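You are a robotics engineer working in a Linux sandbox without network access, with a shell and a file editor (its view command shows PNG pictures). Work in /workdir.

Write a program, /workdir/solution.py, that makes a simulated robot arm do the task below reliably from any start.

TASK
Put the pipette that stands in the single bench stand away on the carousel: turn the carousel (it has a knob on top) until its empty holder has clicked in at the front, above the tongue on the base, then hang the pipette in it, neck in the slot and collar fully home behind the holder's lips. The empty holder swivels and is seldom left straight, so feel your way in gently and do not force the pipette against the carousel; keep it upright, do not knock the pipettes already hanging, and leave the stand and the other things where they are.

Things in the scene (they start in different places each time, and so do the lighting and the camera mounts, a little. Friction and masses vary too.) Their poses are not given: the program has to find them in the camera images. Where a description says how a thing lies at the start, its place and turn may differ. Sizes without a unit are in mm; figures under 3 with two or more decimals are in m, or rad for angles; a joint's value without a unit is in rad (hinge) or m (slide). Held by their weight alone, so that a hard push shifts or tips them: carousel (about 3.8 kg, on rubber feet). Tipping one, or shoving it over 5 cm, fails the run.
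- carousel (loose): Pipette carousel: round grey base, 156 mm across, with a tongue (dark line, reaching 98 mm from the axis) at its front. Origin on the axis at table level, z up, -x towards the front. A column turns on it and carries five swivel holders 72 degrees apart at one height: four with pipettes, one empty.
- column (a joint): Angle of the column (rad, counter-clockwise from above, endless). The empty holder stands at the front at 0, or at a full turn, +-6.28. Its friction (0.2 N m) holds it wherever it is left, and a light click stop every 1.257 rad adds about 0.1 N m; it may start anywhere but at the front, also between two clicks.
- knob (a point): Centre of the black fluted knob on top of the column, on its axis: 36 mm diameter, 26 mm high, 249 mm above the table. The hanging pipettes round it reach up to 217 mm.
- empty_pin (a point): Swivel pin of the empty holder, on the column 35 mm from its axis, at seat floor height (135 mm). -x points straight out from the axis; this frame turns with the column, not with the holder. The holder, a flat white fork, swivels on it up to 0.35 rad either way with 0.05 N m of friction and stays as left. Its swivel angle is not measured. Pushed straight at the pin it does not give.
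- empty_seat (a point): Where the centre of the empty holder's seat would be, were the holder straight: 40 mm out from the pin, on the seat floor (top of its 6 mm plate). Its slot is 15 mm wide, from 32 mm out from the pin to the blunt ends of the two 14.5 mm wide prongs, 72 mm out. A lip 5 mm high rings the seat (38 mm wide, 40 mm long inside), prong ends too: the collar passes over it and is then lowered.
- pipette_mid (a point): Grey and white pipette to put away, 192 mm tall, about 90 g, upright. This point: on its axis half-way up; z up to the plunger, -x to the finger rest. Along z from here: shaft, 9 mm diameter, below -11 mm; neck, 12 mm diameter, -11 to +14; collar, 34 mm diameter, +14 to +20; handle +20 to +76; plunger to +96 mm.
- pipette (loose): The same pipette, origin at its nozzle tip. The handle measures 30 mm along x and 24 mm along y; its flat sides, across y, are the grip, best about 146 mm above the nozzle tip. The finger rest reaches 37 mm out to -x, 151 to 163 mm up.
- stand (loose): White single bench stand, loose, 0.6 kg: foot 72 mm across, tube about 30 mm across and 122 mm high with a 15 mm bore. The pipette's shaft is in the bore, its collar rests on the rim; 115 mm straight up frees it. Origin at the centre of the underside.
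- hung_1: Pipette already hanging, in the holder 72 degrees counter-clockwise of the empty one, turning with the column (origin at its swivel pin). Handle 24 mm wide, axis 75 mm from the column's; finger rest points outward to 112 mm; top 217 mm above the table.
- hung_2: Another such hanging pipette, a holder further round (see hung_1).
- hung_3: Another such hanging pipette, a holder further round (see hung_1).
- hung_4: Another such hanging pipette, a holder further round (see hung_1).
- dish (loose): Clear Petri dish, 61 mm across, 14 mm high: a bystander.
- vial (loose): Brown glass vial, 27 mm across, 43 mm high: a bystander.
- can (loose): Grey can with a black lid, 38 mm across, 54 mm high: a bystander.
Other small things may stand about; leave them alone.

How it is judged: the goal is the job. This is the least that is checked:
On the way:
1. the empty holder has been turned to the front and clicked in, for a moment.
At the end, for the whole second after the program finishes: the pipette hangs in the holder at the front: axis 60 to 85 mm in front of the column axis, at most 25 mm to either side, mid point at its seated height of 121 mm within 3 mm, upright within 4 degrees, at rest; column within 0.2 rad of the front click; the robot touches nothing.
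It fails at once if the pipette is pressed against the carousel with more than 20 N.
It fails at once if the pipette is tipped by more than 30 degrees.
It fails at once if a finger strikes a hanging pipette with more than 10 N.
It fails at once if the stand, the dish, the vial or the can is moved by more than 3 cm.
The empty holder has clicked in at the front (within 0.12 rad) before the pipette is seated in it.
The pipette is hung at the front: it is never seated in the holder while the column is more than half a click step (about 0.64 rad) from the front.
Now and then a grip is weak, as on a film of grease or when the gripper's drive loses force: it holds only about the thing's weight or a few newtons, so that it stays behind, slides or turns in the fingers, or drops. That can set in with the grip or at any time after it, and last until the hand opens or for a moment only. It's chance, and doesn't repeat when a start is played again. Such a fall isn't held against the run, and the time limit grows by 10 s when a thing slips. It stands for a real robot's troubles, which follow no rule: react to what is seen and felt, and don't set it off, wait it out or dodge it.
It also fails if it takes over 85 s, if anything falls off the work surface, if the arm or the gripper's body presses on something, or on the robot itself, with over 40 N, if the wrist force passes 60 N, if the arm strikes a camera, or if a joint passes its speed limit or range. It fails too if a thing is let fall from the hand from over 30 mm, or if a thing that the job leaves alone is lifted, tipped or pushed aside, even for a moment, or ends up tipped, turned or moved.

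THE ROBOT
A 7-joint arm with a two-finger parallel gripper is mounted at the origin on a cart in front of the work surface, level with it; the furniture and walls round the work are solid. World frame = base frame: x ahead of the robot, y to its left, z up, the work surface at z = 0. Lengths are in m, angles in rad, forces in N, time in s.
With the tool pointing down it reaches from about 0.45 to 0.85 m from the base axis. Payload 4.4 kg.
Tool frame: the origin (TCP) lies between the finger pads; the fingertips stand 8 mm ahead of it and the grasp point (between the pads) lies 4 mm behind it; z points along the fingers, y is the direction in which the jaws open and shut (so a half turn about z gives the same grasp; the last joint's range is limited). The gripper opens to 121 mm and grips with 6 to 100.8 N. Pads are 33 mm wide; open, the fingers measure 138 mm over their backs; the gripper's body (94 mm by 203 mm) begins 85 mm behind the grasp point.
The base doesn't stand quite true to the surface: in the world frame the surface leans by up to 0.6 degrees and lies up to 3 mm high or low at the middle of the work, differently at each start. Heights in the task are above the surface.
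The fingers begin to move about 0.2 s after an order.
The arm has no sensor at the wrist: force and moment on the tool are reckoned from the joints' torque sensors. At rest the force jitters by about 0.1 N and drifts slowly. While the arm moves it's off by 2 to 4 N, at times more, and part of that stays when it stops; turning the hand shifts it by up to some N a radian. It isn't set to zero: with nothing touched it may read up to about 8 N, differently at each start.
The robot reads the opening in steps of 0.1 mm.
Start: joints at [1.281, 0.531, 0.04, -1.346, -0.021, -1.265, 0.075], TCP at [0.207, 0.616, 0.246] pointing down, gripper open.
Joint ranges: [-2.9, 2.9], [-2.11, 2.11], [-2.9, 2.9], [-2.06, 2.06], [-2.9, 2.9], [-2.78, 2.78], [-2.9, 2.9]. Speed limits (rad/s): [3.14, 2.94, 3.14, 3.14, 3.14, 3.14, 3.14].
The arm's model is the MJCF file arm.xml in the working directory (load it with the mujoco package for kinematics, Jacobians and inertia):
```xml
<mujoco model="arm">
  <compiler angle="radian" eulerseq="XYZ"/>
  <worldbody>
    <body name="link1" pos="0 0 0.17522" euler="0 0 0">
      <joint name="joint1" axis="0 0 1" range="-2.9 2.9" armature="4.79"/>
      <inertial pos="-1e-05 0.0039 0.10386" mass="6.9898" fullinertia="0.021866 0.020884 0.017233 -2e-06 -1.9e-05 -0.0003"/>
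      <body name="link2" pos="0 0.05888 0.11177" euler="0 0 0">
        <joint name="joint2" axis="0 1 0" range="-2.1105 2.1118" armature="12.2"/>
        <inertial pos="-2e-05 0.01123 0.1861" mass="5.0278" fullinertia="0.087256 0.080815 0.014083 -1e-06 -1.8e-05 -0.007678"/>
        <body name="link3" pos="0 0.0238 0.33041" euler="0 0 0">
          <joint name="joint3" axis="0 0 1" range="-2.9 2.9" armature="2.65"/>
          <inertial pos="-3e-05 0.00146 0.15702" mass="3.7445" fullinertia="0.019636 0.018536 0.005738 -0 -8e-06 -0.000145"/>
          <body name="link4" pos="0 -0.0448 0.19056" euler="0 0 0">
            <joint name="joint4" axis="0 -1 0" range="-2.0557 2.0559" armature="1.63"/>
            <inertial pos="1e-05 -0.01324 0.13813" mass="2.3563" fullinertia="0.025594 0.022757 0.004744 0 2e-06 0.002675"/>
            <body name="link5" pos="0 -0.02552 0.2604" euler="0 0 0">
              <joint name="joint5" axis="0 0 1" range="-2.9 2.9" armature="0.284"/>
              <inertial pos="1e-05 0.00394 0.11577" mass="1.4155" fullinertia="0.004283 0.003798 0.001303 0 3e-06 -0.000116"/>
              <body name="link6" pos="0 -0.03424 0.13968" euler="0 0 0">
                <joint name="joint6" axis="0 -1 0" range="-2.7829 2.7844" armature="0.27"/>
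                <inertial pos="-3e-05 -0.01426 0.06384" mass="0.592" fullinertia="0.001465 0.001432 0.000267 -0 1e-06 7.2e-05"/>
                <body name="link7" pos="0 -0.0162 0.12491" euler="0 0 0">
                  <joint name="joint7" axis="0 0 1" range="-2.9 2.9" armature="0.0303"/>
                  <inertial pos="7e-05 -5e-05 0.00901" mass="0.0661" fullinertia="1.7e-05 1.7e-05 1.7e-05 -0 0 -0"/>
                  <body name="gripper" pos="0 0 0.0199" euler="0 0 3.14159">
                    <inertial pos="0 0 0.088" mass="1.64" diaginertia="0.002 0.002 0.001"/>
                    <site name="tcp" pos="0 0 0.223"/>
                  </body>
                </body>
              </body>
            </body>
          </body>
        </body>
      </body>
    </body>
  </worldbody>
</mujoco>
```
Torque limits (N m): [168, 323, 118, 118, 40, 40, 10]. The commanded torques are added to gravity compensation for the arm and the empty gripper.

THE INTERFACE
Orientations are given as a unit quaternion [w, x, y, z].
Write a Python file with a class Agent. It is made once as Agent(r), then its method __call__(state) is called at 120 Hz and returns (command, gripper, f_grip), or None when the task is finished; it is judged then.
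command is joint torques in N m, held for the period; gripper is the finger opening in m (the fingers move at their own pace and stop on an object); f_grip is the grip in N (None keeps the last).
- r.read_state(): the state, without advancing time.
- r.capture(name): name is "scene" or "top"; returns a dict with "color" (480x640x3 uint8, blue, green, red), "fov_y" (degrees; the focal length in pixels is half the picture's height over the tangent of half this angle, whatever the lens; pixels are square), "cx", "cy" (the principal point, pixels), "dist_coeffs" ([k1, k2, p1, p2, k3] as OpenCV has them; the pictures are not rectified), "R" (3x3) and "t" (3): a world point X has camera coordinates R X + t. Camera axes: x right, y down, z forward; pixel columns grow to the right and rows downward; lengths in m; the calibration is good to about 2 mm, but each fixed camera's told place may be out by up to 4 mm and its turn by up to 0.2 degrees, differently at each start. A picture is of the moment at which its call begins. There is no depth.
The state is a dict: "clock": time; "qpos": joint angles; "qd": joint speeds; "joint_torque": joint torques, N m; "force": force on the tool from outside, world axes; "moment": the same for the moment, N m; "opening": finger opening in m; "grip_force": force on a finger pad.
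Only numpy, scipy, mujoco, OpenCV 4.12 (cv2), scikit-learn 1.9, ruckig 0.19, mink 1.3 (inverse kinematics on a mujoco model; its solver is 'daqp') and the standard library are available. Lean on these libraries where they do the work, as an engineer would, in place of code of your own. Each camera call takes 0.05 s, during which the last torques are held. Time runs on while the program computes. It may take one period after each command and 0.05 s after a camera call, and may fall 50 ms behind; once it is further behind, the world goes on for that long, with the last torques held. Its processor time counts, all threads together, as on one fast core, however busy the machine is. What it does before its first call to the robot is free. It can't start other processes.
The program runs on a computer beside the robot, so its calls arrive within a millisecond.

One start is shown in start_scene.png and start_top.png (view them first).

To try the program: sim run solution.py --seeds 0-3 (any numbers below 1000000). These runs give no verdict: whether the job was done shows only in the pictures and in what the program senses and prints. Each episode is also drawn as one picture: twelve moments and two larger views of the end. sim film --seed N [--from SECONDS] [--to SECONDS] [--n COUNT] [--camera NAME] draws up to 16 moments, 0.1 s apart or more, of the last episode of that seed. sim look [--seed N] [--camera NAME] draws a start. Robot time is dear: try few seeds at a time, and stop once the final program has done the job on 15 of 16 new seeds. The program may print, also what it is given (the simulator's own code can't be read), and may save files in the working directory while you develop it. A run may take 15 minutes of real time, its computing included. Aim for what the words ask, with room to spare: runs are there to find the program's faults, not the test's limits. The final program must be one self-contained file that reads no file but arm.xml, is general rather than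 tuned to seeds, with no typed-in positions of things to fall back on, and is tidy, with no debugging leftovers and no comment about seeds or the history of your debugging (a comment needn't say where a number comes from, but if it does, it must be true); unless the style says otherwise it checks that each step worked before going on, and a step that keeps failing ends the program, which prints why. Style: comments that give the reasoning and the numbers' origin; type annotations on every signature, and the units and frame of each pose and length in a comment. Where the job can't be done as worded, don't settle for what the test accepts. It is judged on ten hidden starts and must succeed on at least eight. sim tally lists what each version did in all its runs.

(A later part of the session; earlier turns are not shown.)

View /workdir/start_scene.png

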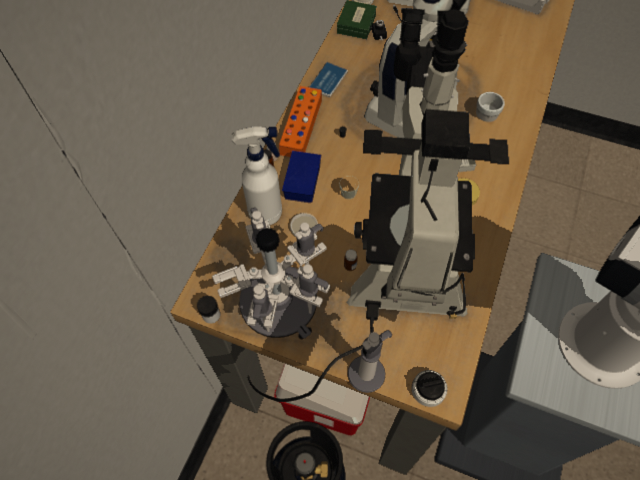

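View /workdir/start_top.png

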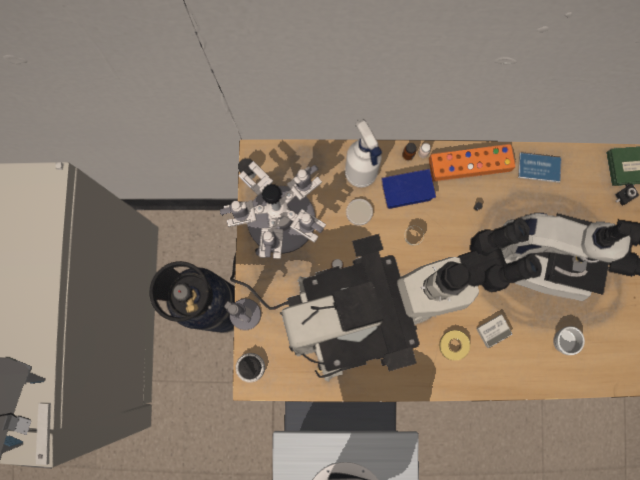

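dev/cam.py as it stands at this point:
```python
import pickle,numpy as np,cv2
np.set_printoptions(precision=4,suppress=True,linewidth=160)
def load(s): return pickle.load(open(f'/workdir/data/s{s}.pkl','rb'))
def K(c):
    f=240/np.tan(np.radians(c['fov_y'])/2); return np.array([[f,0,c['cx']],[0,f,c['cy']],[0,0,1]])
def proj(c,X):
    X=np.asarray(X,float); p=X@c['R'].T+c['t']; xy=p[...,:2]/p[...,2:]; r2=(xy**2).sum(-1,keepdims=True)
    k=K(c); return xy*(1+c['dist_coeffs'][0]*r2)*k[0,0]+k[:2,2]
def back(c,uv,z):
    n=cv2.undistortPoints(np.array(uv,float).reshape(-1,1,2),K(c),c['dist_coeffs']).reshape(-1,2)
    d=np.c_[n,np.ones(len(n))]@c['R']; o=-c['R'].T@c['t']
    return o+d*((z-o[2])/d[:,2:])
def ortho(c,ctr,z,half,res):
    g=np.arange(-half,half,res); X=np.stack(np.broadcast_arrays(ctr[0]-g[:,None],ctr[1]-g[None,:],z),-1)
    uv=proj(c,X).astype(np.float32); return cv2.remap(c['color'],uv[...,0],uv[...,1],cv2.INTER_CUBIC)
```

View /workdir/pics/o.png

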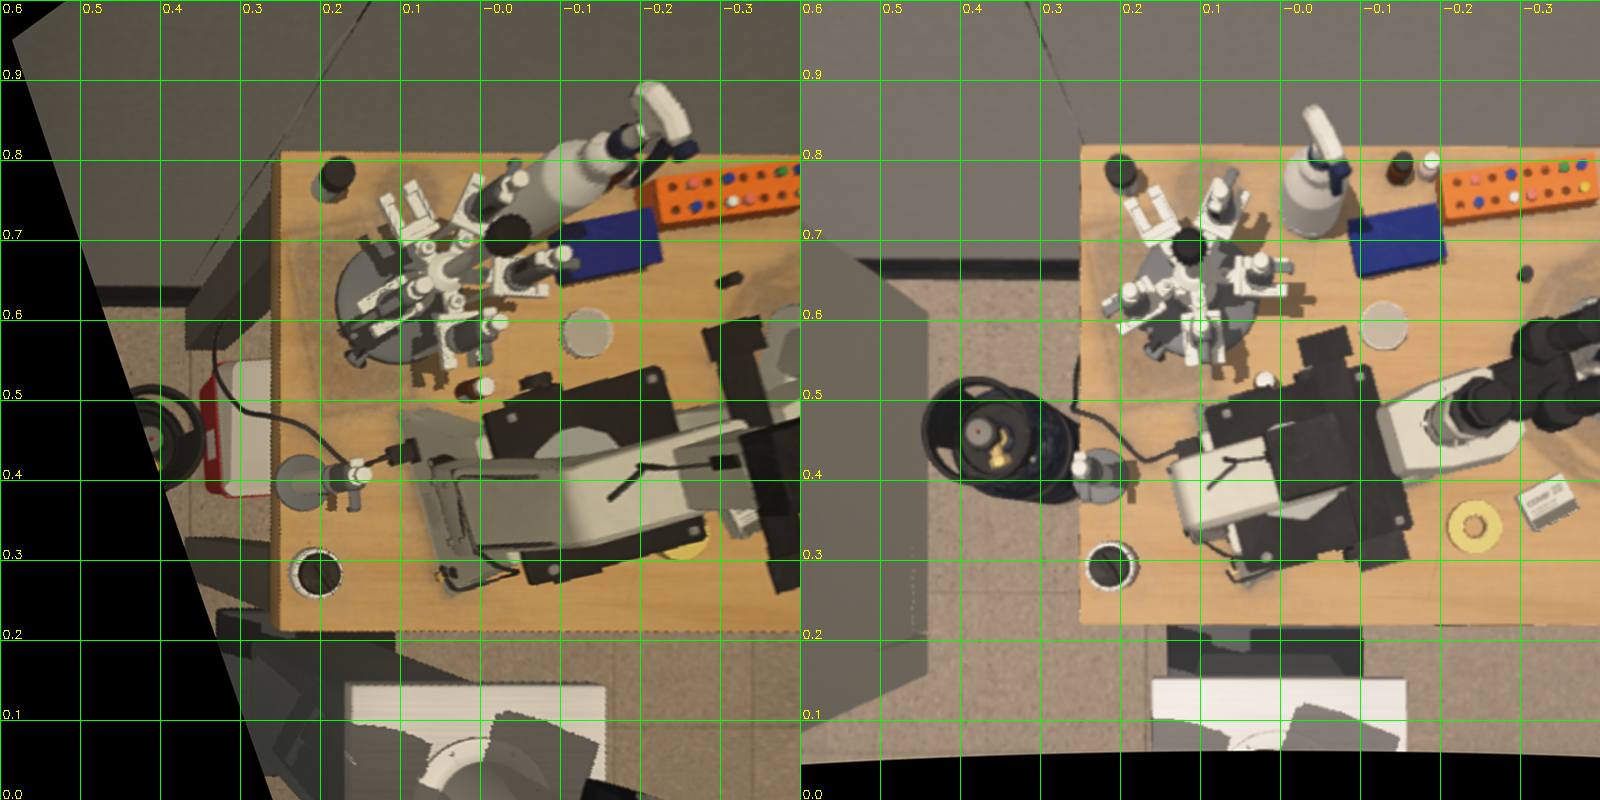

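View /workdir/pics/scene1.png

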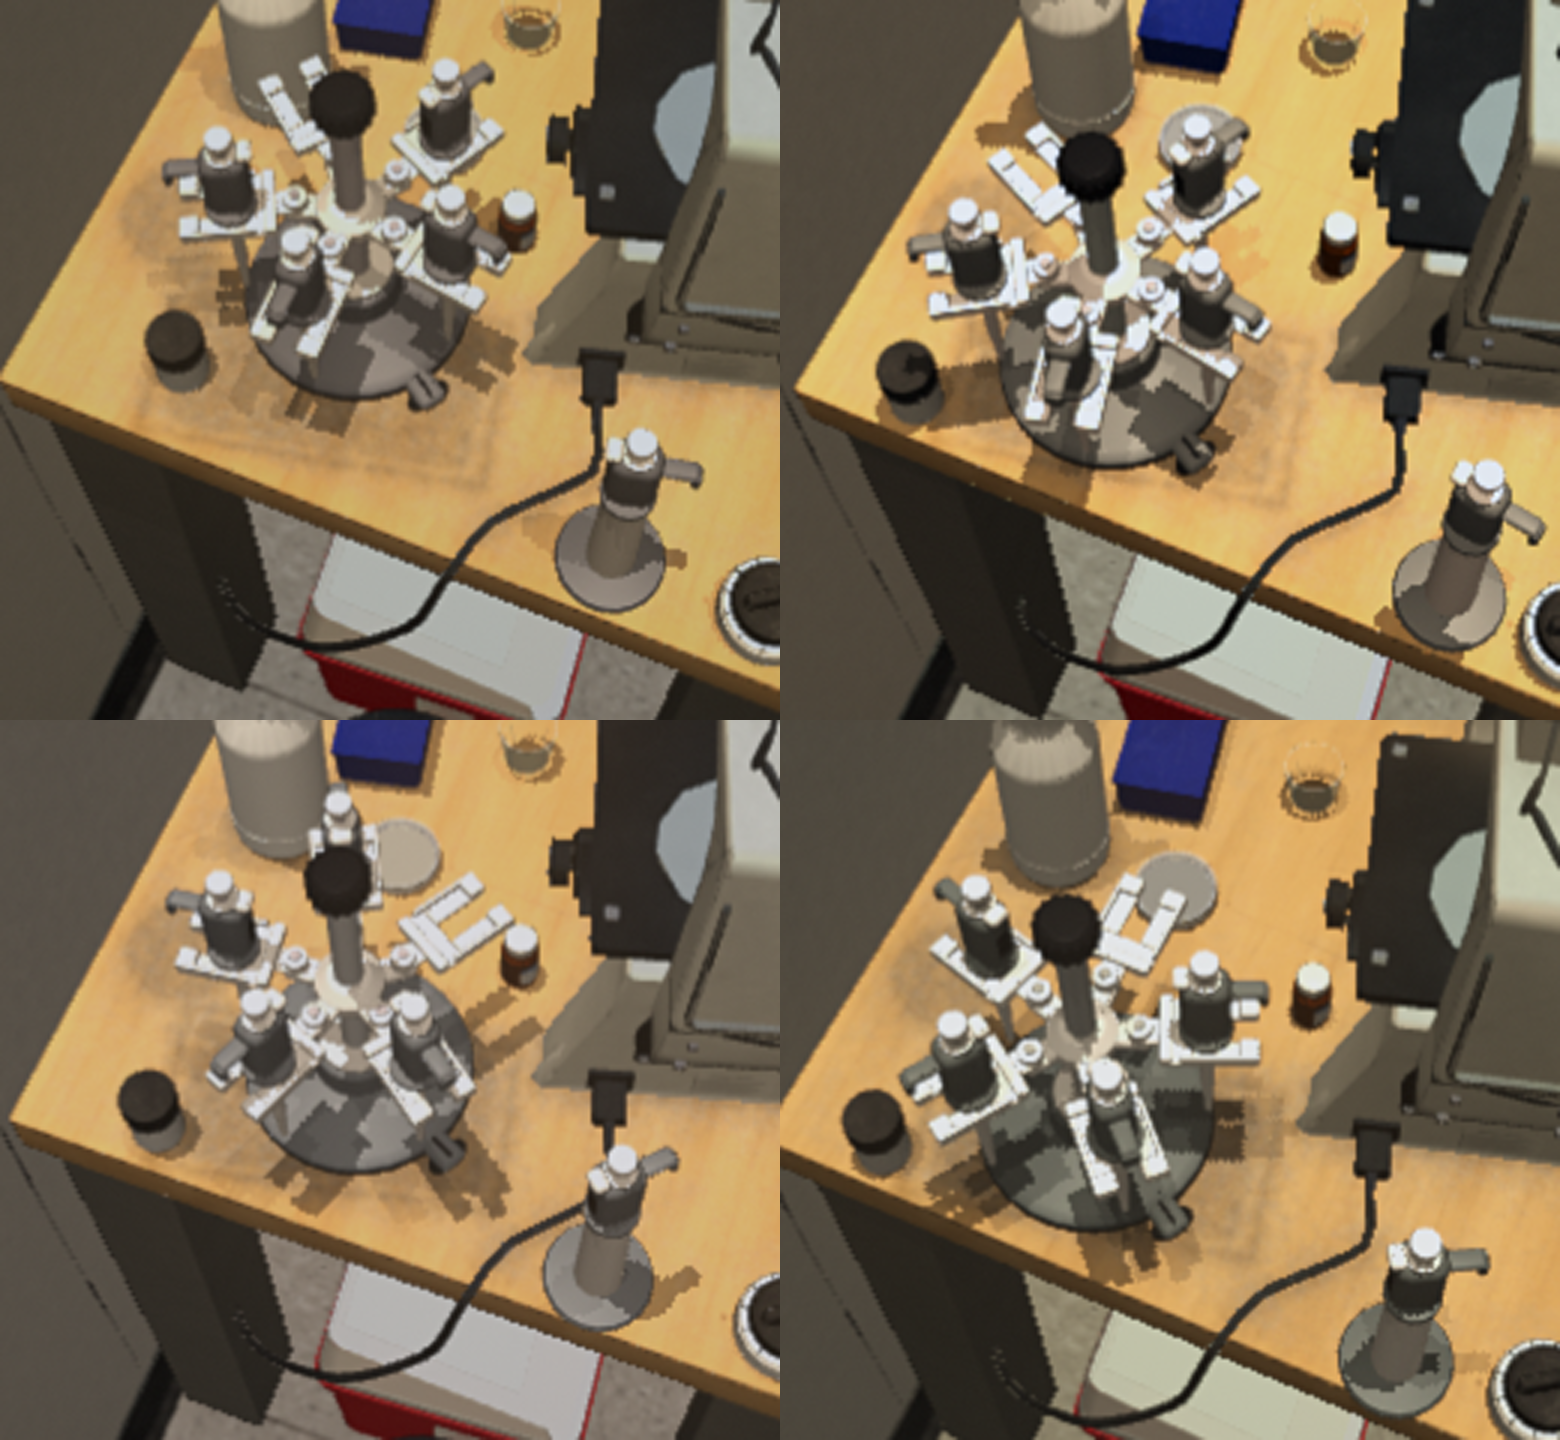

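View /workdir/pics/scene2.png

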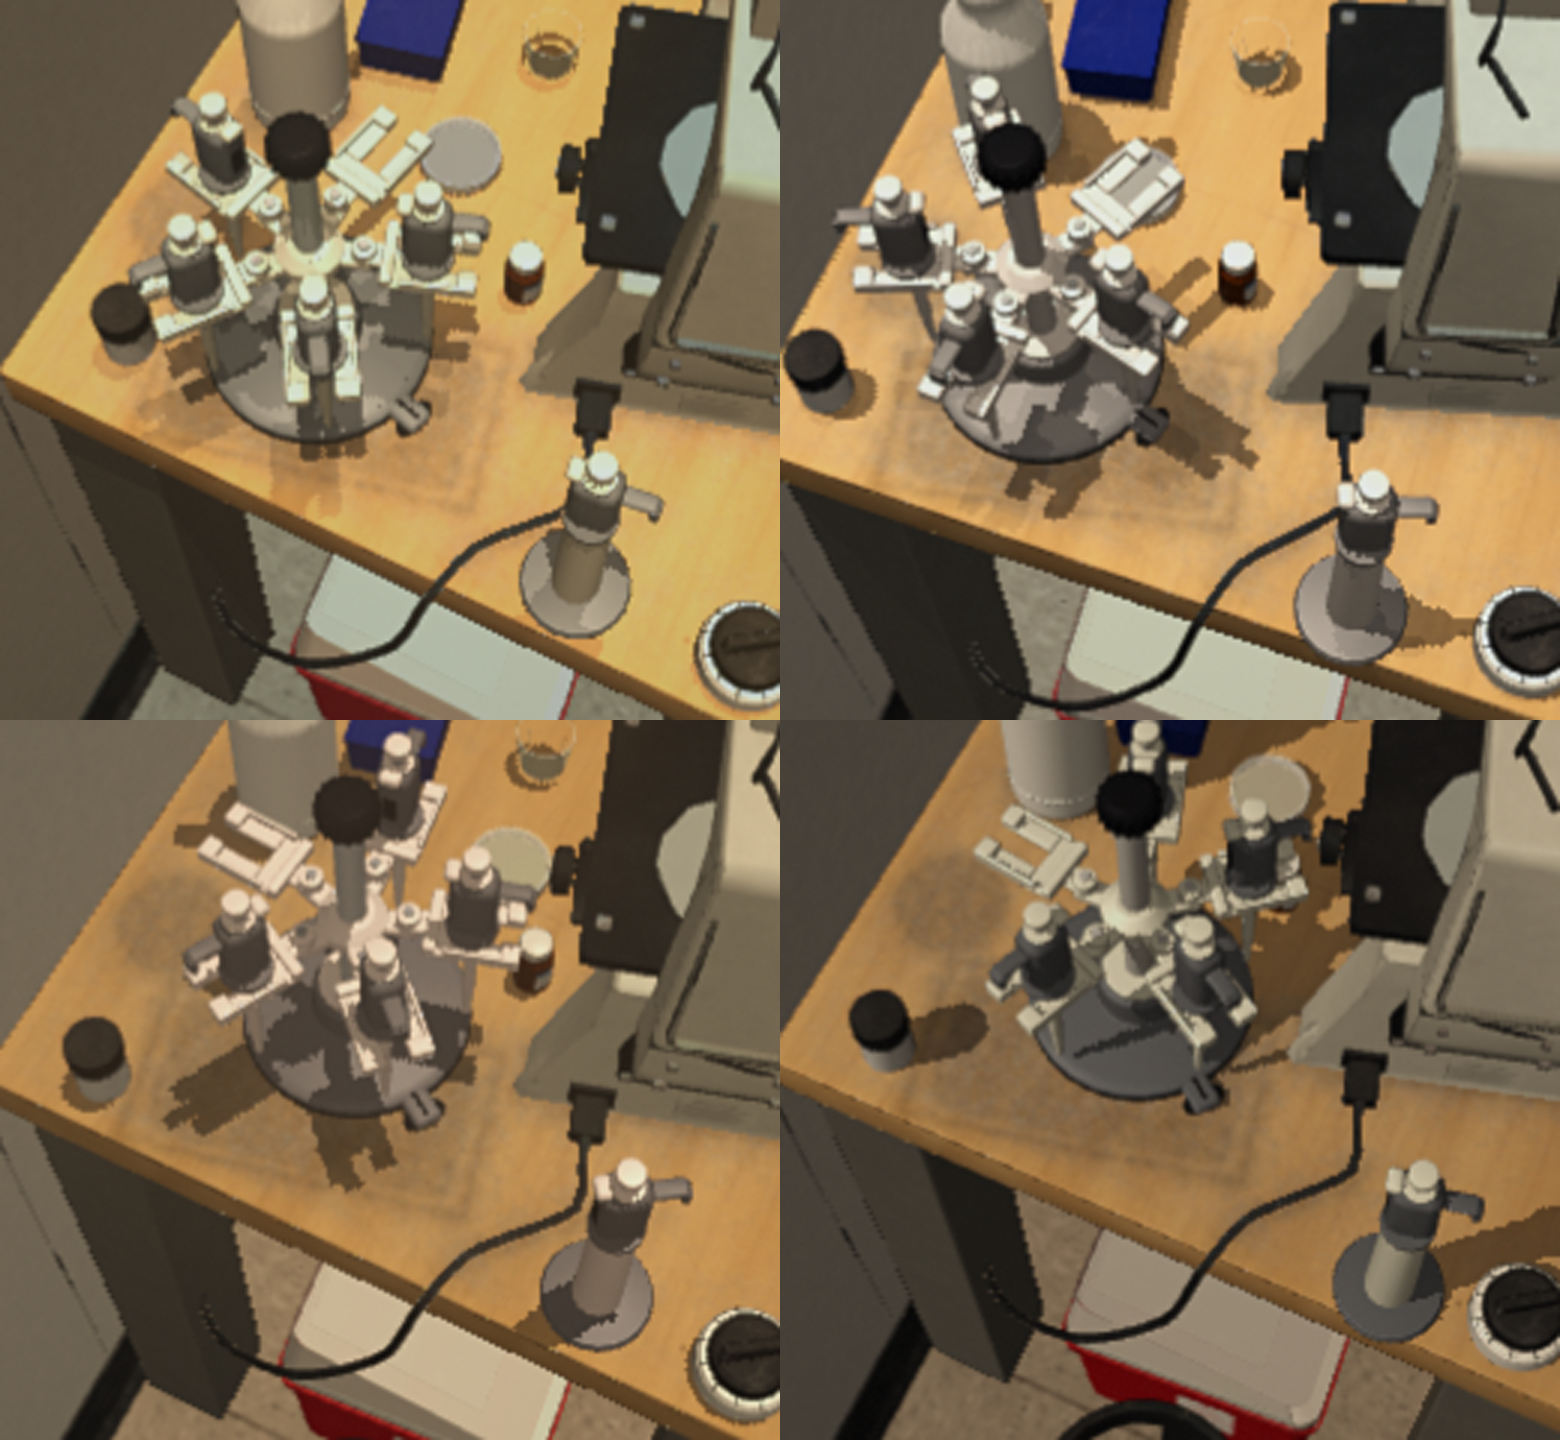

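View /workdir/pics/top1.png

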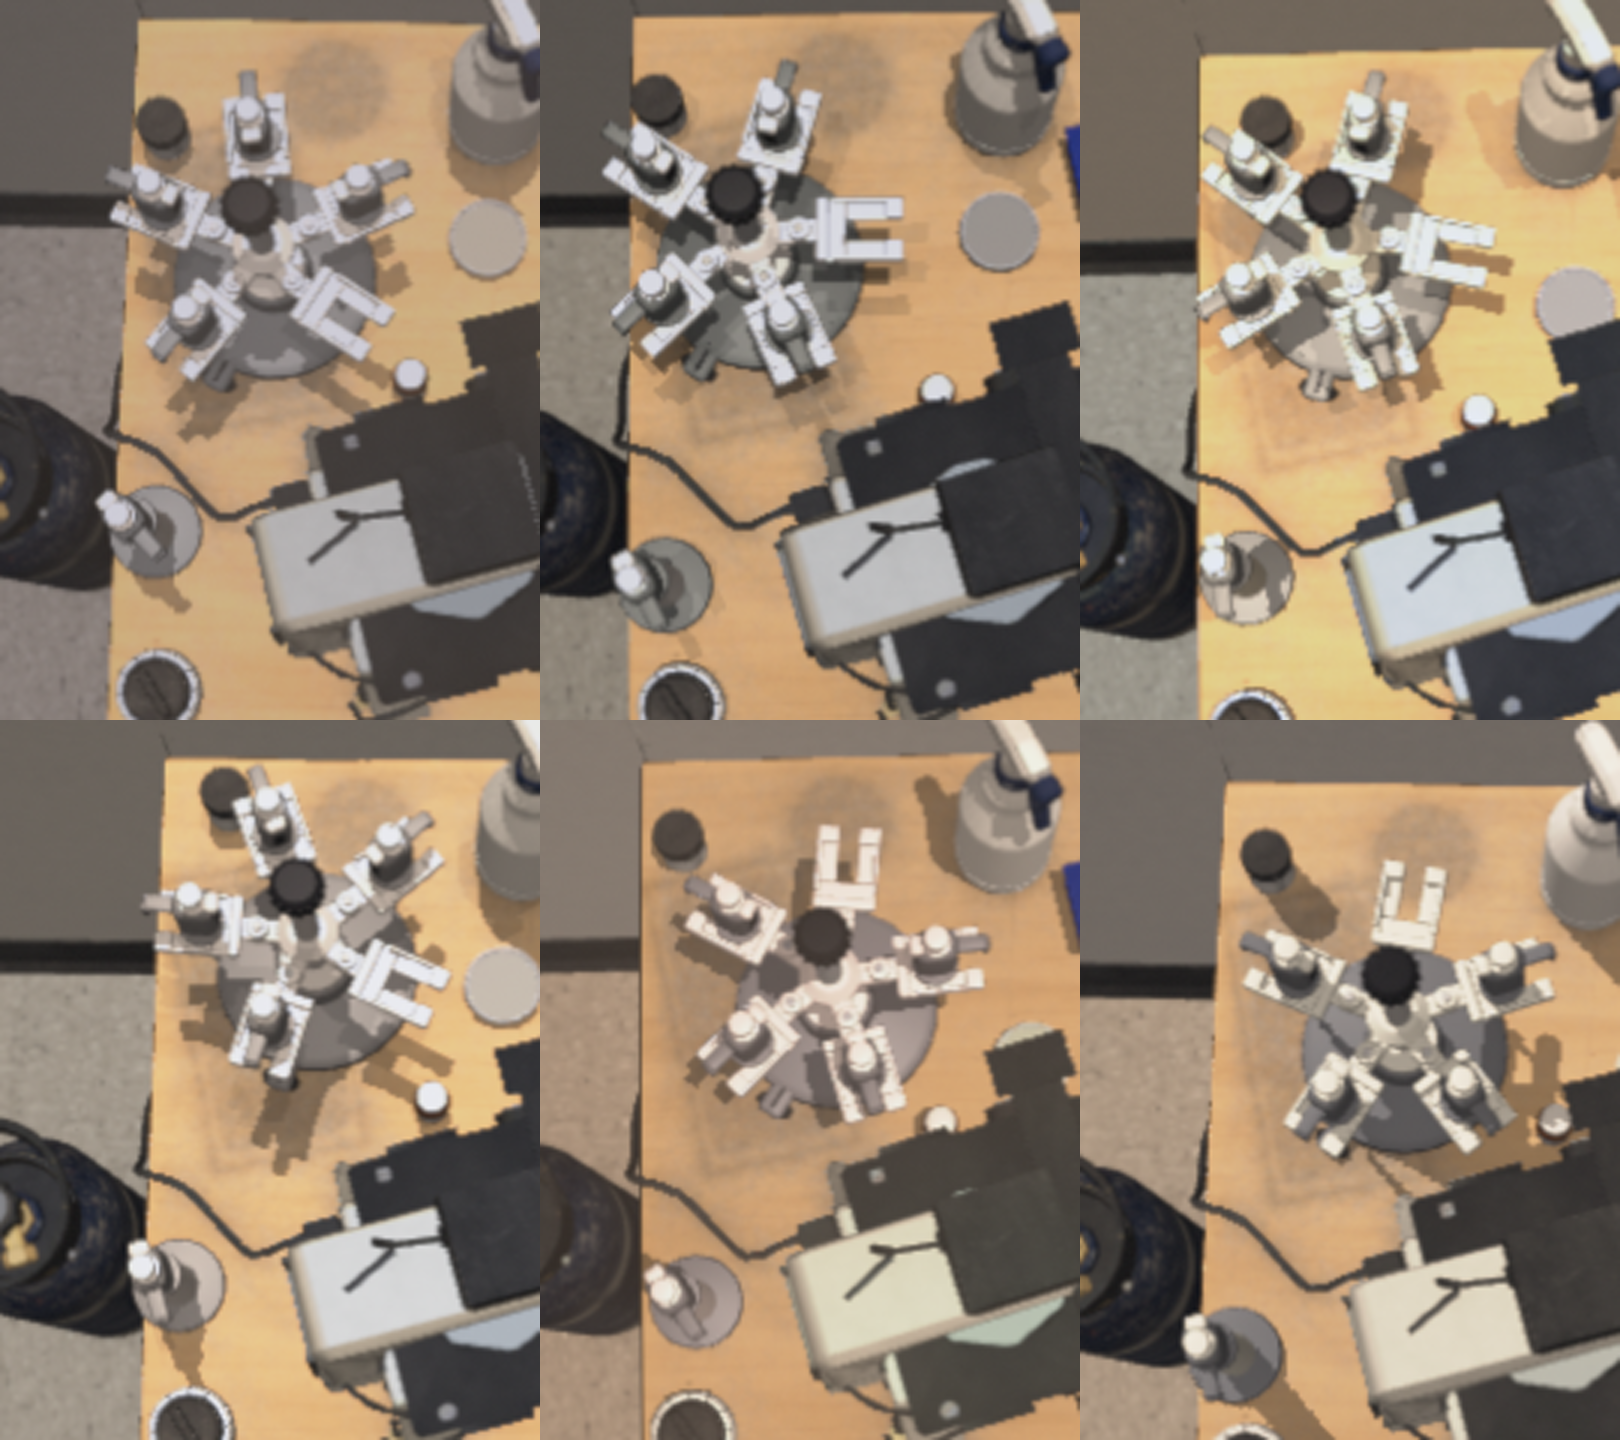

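```bash
cd /workdir/dev; cat > o2.py <<'E'
from cam import *
d=load(0)
def crop(im,x0,y0,x1,y1,f):
    o=cv2.resize(im[y0:y1,x0:x1],None,fx=f,fy=f,interpolation=cv2.INTER_CUBIC)
    o=(255*(o/255.)**0.7).astype(np.uint8)
    for x in range(x0,x1,20): cv2.putText(o,str(x),((x-x0)*f,12),0,.4,(0,255,0)); cv2.line(o,((x-x0)*f+f//2,14),((x-x0)*f+f//2,24),(0,255,0))
    for y in range(y0,y1,20): cv2.putText(o,str(y),(0,(y-y0)*f),0,.4,(0,255,0)); cv2.line(o,(26,(y-y0)*f+f//2),(36,(y-y0)*f+f//2),(0,255,0))
    return o
cv2.imwrite('../pics/o.png',np.hstack([crop(d['scene'][0]['color'],320,90,520,340,4),crop(d['top'][0]['color'],260,180,460,430,4)]))
E
python o2.py
```

View /workdir/pics/o.png

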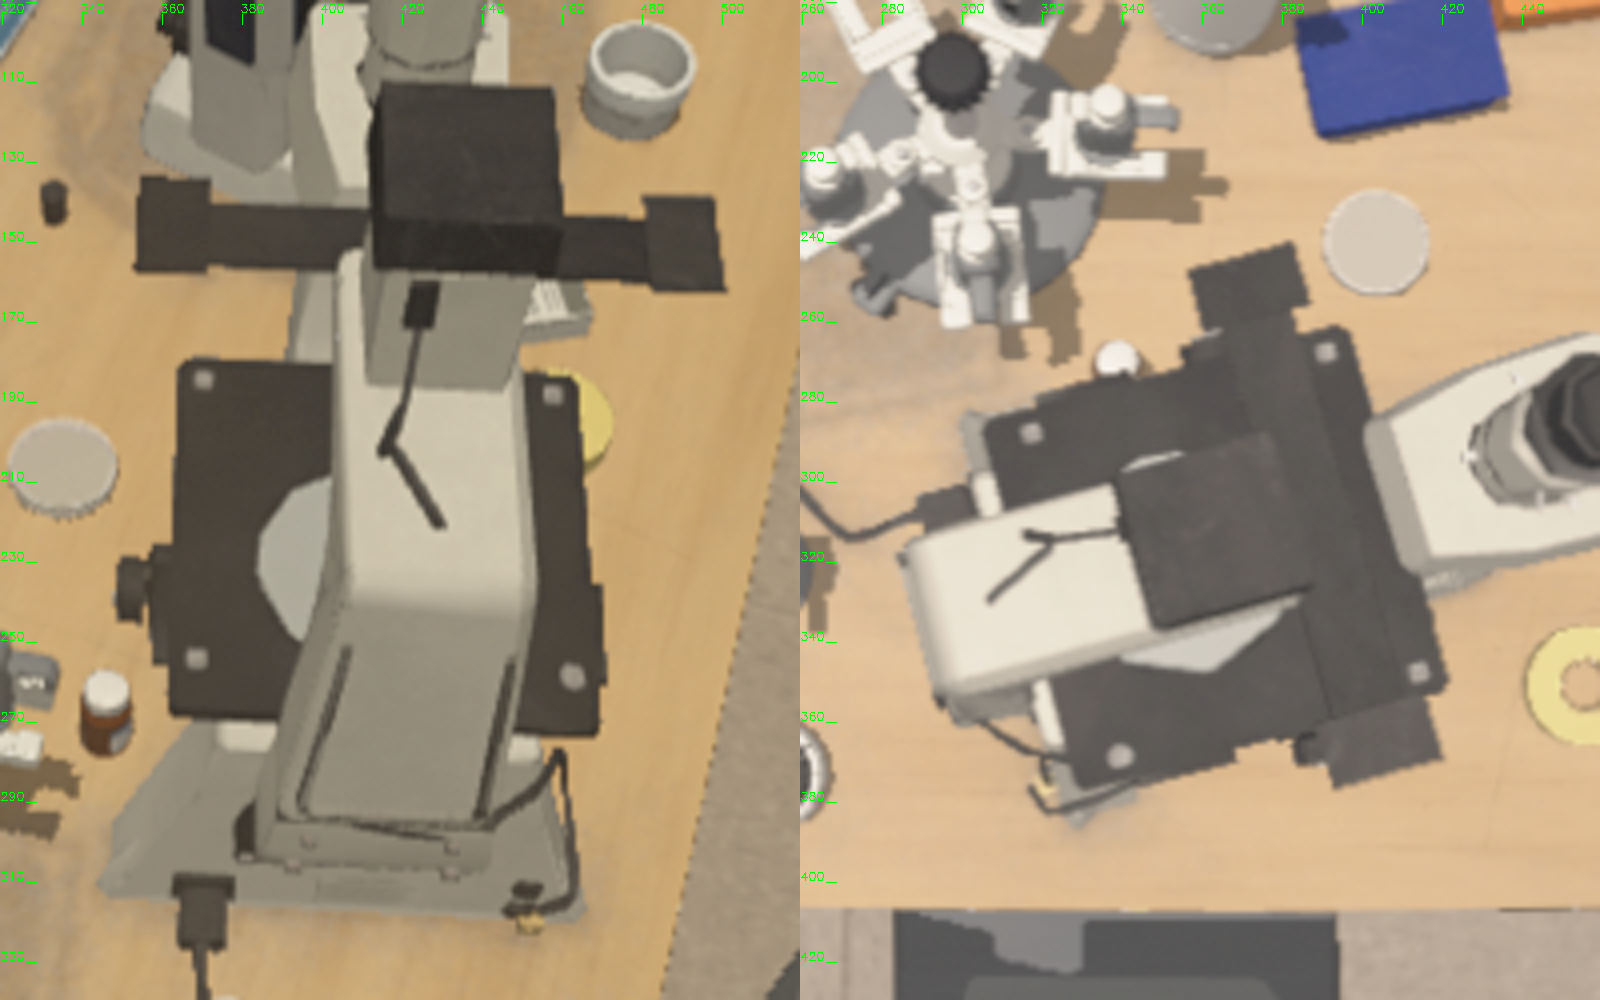

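```bash
cd /workdir/dev; cat > tri.py <<'E'
from cam import *
d=load(0)
def ray(c,uv):
    o=-c['R'].T@c['t']; p=back(c,uv,0)[0]; v=p-o; return o,v/np.linalg.norm(v)
def tri(a,b):
    A=np.zeros((3,3));B=np.zeros(3);L=[ray(d['scene'][0],(320+a[0]/4,90+a[1]/4)),ray(d['top'][0],(260+(b[0]-800)/4,180+b[1]/4))]
    for o,v in L: P=np.eye(3)-np.outer(v,v);A+=P;B+=P@o
    X=np.linalg.solve(A,B); return X,np.linalg.norm(np.cross(X-L[0][0],L[0][1]))
for n,a,b in [('pillar far',(345,595),(912,548)),('pillar near',(530,605),(955,692)),('lamp',(385,215),(1115,478)),('lamp2',(562,222),(1157,628)),('lamp3',(380,85),(1272,432)),('slider',(137,270),(1190,272)),('slider2',(142,178),(1293,243)),('stage',(197,658),(1031,433)),('stage2',(572,677),(1120,756)),('cable',(440,525),(990,600)),('cable',(385,452),(1027,535))]:
    print(n,*tri(a,b))
E
python tri.py
```

```text
pillar far [0.3967 0.1125 0.354 ] 0.002095582408726788
pillar near [0.3347 0.094  0.3519] 0.0036966188480628396
lamp [0.4174 0.0288 0.4616] 0.0026869544043860135
lamp2 [0.3603 0.0129 0.4613] 0.0026839819743820267
lamp3 [ 0.435  -0.0319  0.4571] 0.003349781484826869
slider [ 0.514  -0.0059  0.3529] 0.003652438280084057
slider2 [ 0.5263 -0.0504  0.3542] 0.0039118830329823474
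stage [0.4599 0.0642 0.1894] 0.004109323645081432
stage2 [0.3039 0.0209 0.1887] 0.003935323418890268
cable [0.373  0.0791 0.3639] 0.003704590074606957
cable [0.3992 0.0636 0.3768] 0.0039776085982841025
```

```bash
cd /workdir/dev; cat > k.py <<'E'
from cam import *
from scipy import ndimage as ni
res=0.002
def knobs(d):
    S=[]
    for n in('scene','top'):
        g=np.log(ortho(d[n][0],(0.55,0),0.249,0.4,res).max(2)+10.).astype(np.float32)
        y,x=np.mgrid[-15:16,-15:16]*res; r=np.hypot(x,y); a=np.arctan2(y,x)
        k=(r<0.015)*1.; inner=cv2.filter2D(g,-1,k/k.sum())
        rings=[]
        for i in range(8):
            k=((r>0.024)&(r<0.030)&(np.cos(a-i*np.pi/4)>0.92))*1.; rings.append(cv2.filter2D(g,-1,k/k.sum()))
        s=np.sort(rings,0)[:4].mean(0)-inner
        S.append(s)
    j=np.minimum(*[ni.maximum_filter(s,7) for s in S]); i=np.unravel_index(j.argmax(),j.shape); b=j.max()
    j[max(0,i[0]-15):i[0]+15,max(0,i[1]-15):i[1]+15]=0
    out=[]
    for s in S:
        w=s[i[0]-6:i[0]+7,i[1]-6:i[1]+7]; k=np.unravel_index(w.argmax(),w.shape)
        out.append(np.array([0.95-(i[0]+k[0]-6)*res,0.4-(i[1]+k[1]-6)*res]))
    return out,b,j.max()
if __name__=='__main__':
  rows=[]
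  for s in range(12):
    d=load(s); o,b,b2=knobs(d); print(s,o,b,b2)
    if s in(0,7,8): rows.append(np.hstack([ortho(d['top'][0],o[1],0.138,.13,.0005),ortho(d['scene'][0],o[0],0.138,.13,.0005),ortho(d['scene'][0],o[0],0.008,.13,.0005)]))
  cv2.imwrite('../pics/o.png',np.vstack(rows))
E
python k.py
```

View /workdir/pics/o.png

```text
0 [array([0.622, 0.1  ]), array([0.63 , 0.102])] 0.76326466 0.49574137
1 [array([0.652, 0.13 ]), array([0.648, 0.134])] 1.0081215 0.72477627
2 [array([0.644, 0.128]), array([0.65, 0.12])] 1.0757618 0.58380413
3 [array([0.6  , 0.122]), array([0.594, 0.12 ])] 0.67346716 0.5355277
4 [array([0.614, 0.1  ]), array([0.608, 0.104])] 0.99804306 0.8923092
5 [array([0.63 , 0.148]), array([0.62 , 0.146])] 0.8553004 0.49851847
6 [array([0.61, 0.13]), array([0.606, 0.132])] 0.57814217 0.53998995
7 [array([0.612, 0.15 ]), array([0.612, 0.15 ])] 0.6518607 0.63501024
8 [array([0.636, 0.132]), array([0.626, 0.13 ])] 0.8770118 0.71262646
9 [array([0.638, 0.128]), array([0.644, 0.128])] 0.9441242 0.59506845
10 [array([0.612, 0.096]), array([0.616, 0.1  ])] 0.55028486 0.3618164
11 [array([0.594, 0.102]), array([0.592, 0.102])] 1.2248738 0.6397567
```

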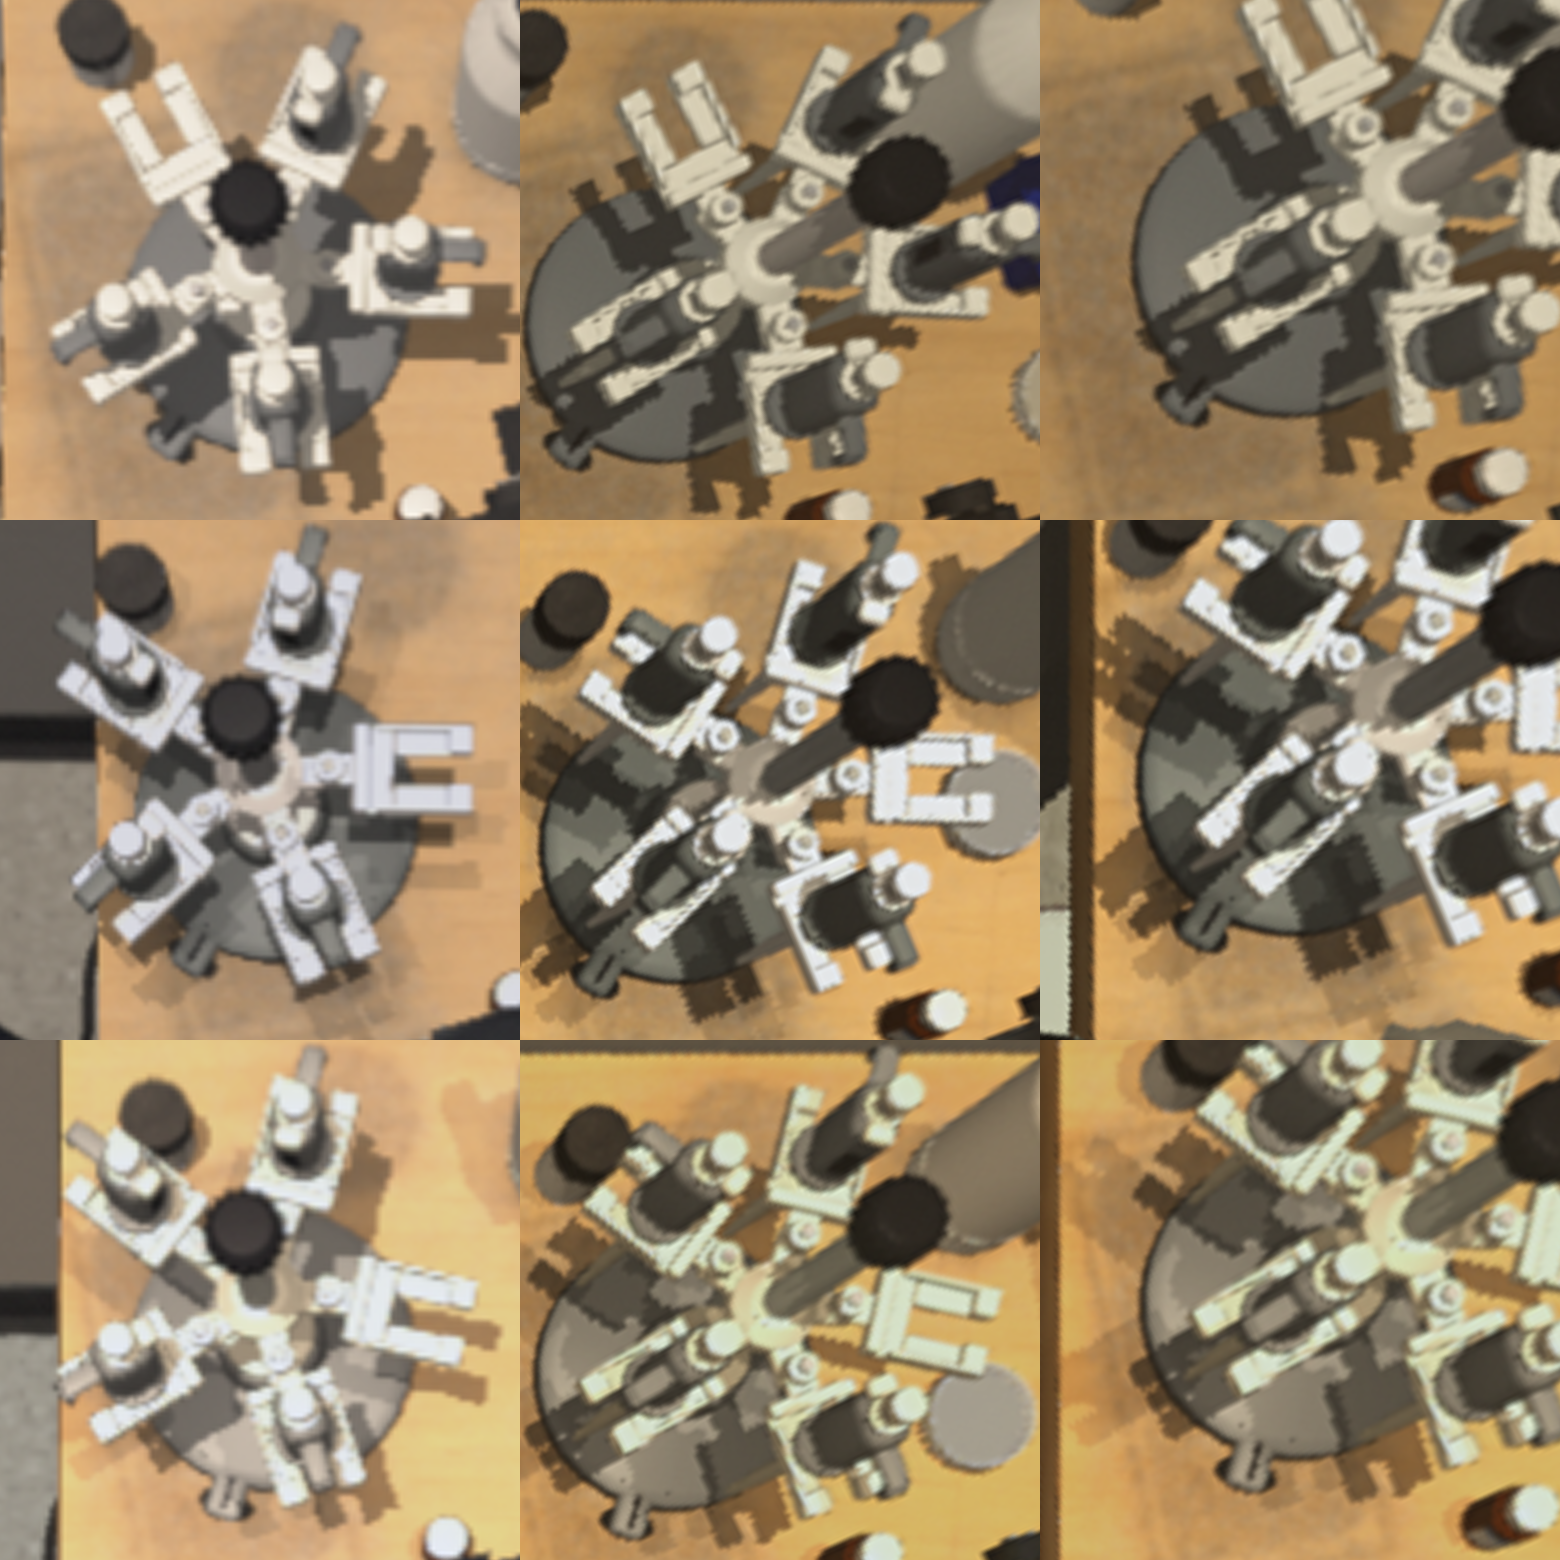

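```bash
cd /workdir/dev; cat > o3.py <<'E'
from cam import *
from k import knobs
rows=[]
for s in range(12):
    d=load(s)
    rows.append(np.vstack([ortho(d['top'][0],(0.405,0.215),0.19,.065,.0005),ortho(d['scene'][0],(0.405,0.215),0.19,.065,.0005)]))
cv2.imwrite('../pics/o.png',np.vstack([np.hstack(rows[:6]),np.hstack(rows[6:])]))
import mujoco
m=mujoco.MjModel.from_xml_path('../arm.xml');dd=mujoco.MjData(m);dd.qpos[:]=d['st']['qpos'];mujoco.mj_forward(m,dd);print(dd.site_xmat.reshape(3,3),dd.site_xpos,mujoco.__version__)
E
python o3.py
```

View /workdir/pics/o.png

```text
[[ 0.3181  0.9481 -0.0005]
 [ 0.9481 -0.3181 -0.0013]
 [-0.0014 -0.0001 -1.    ]] [[0.2066 0.6159 0.2458]] 3.10.0
```

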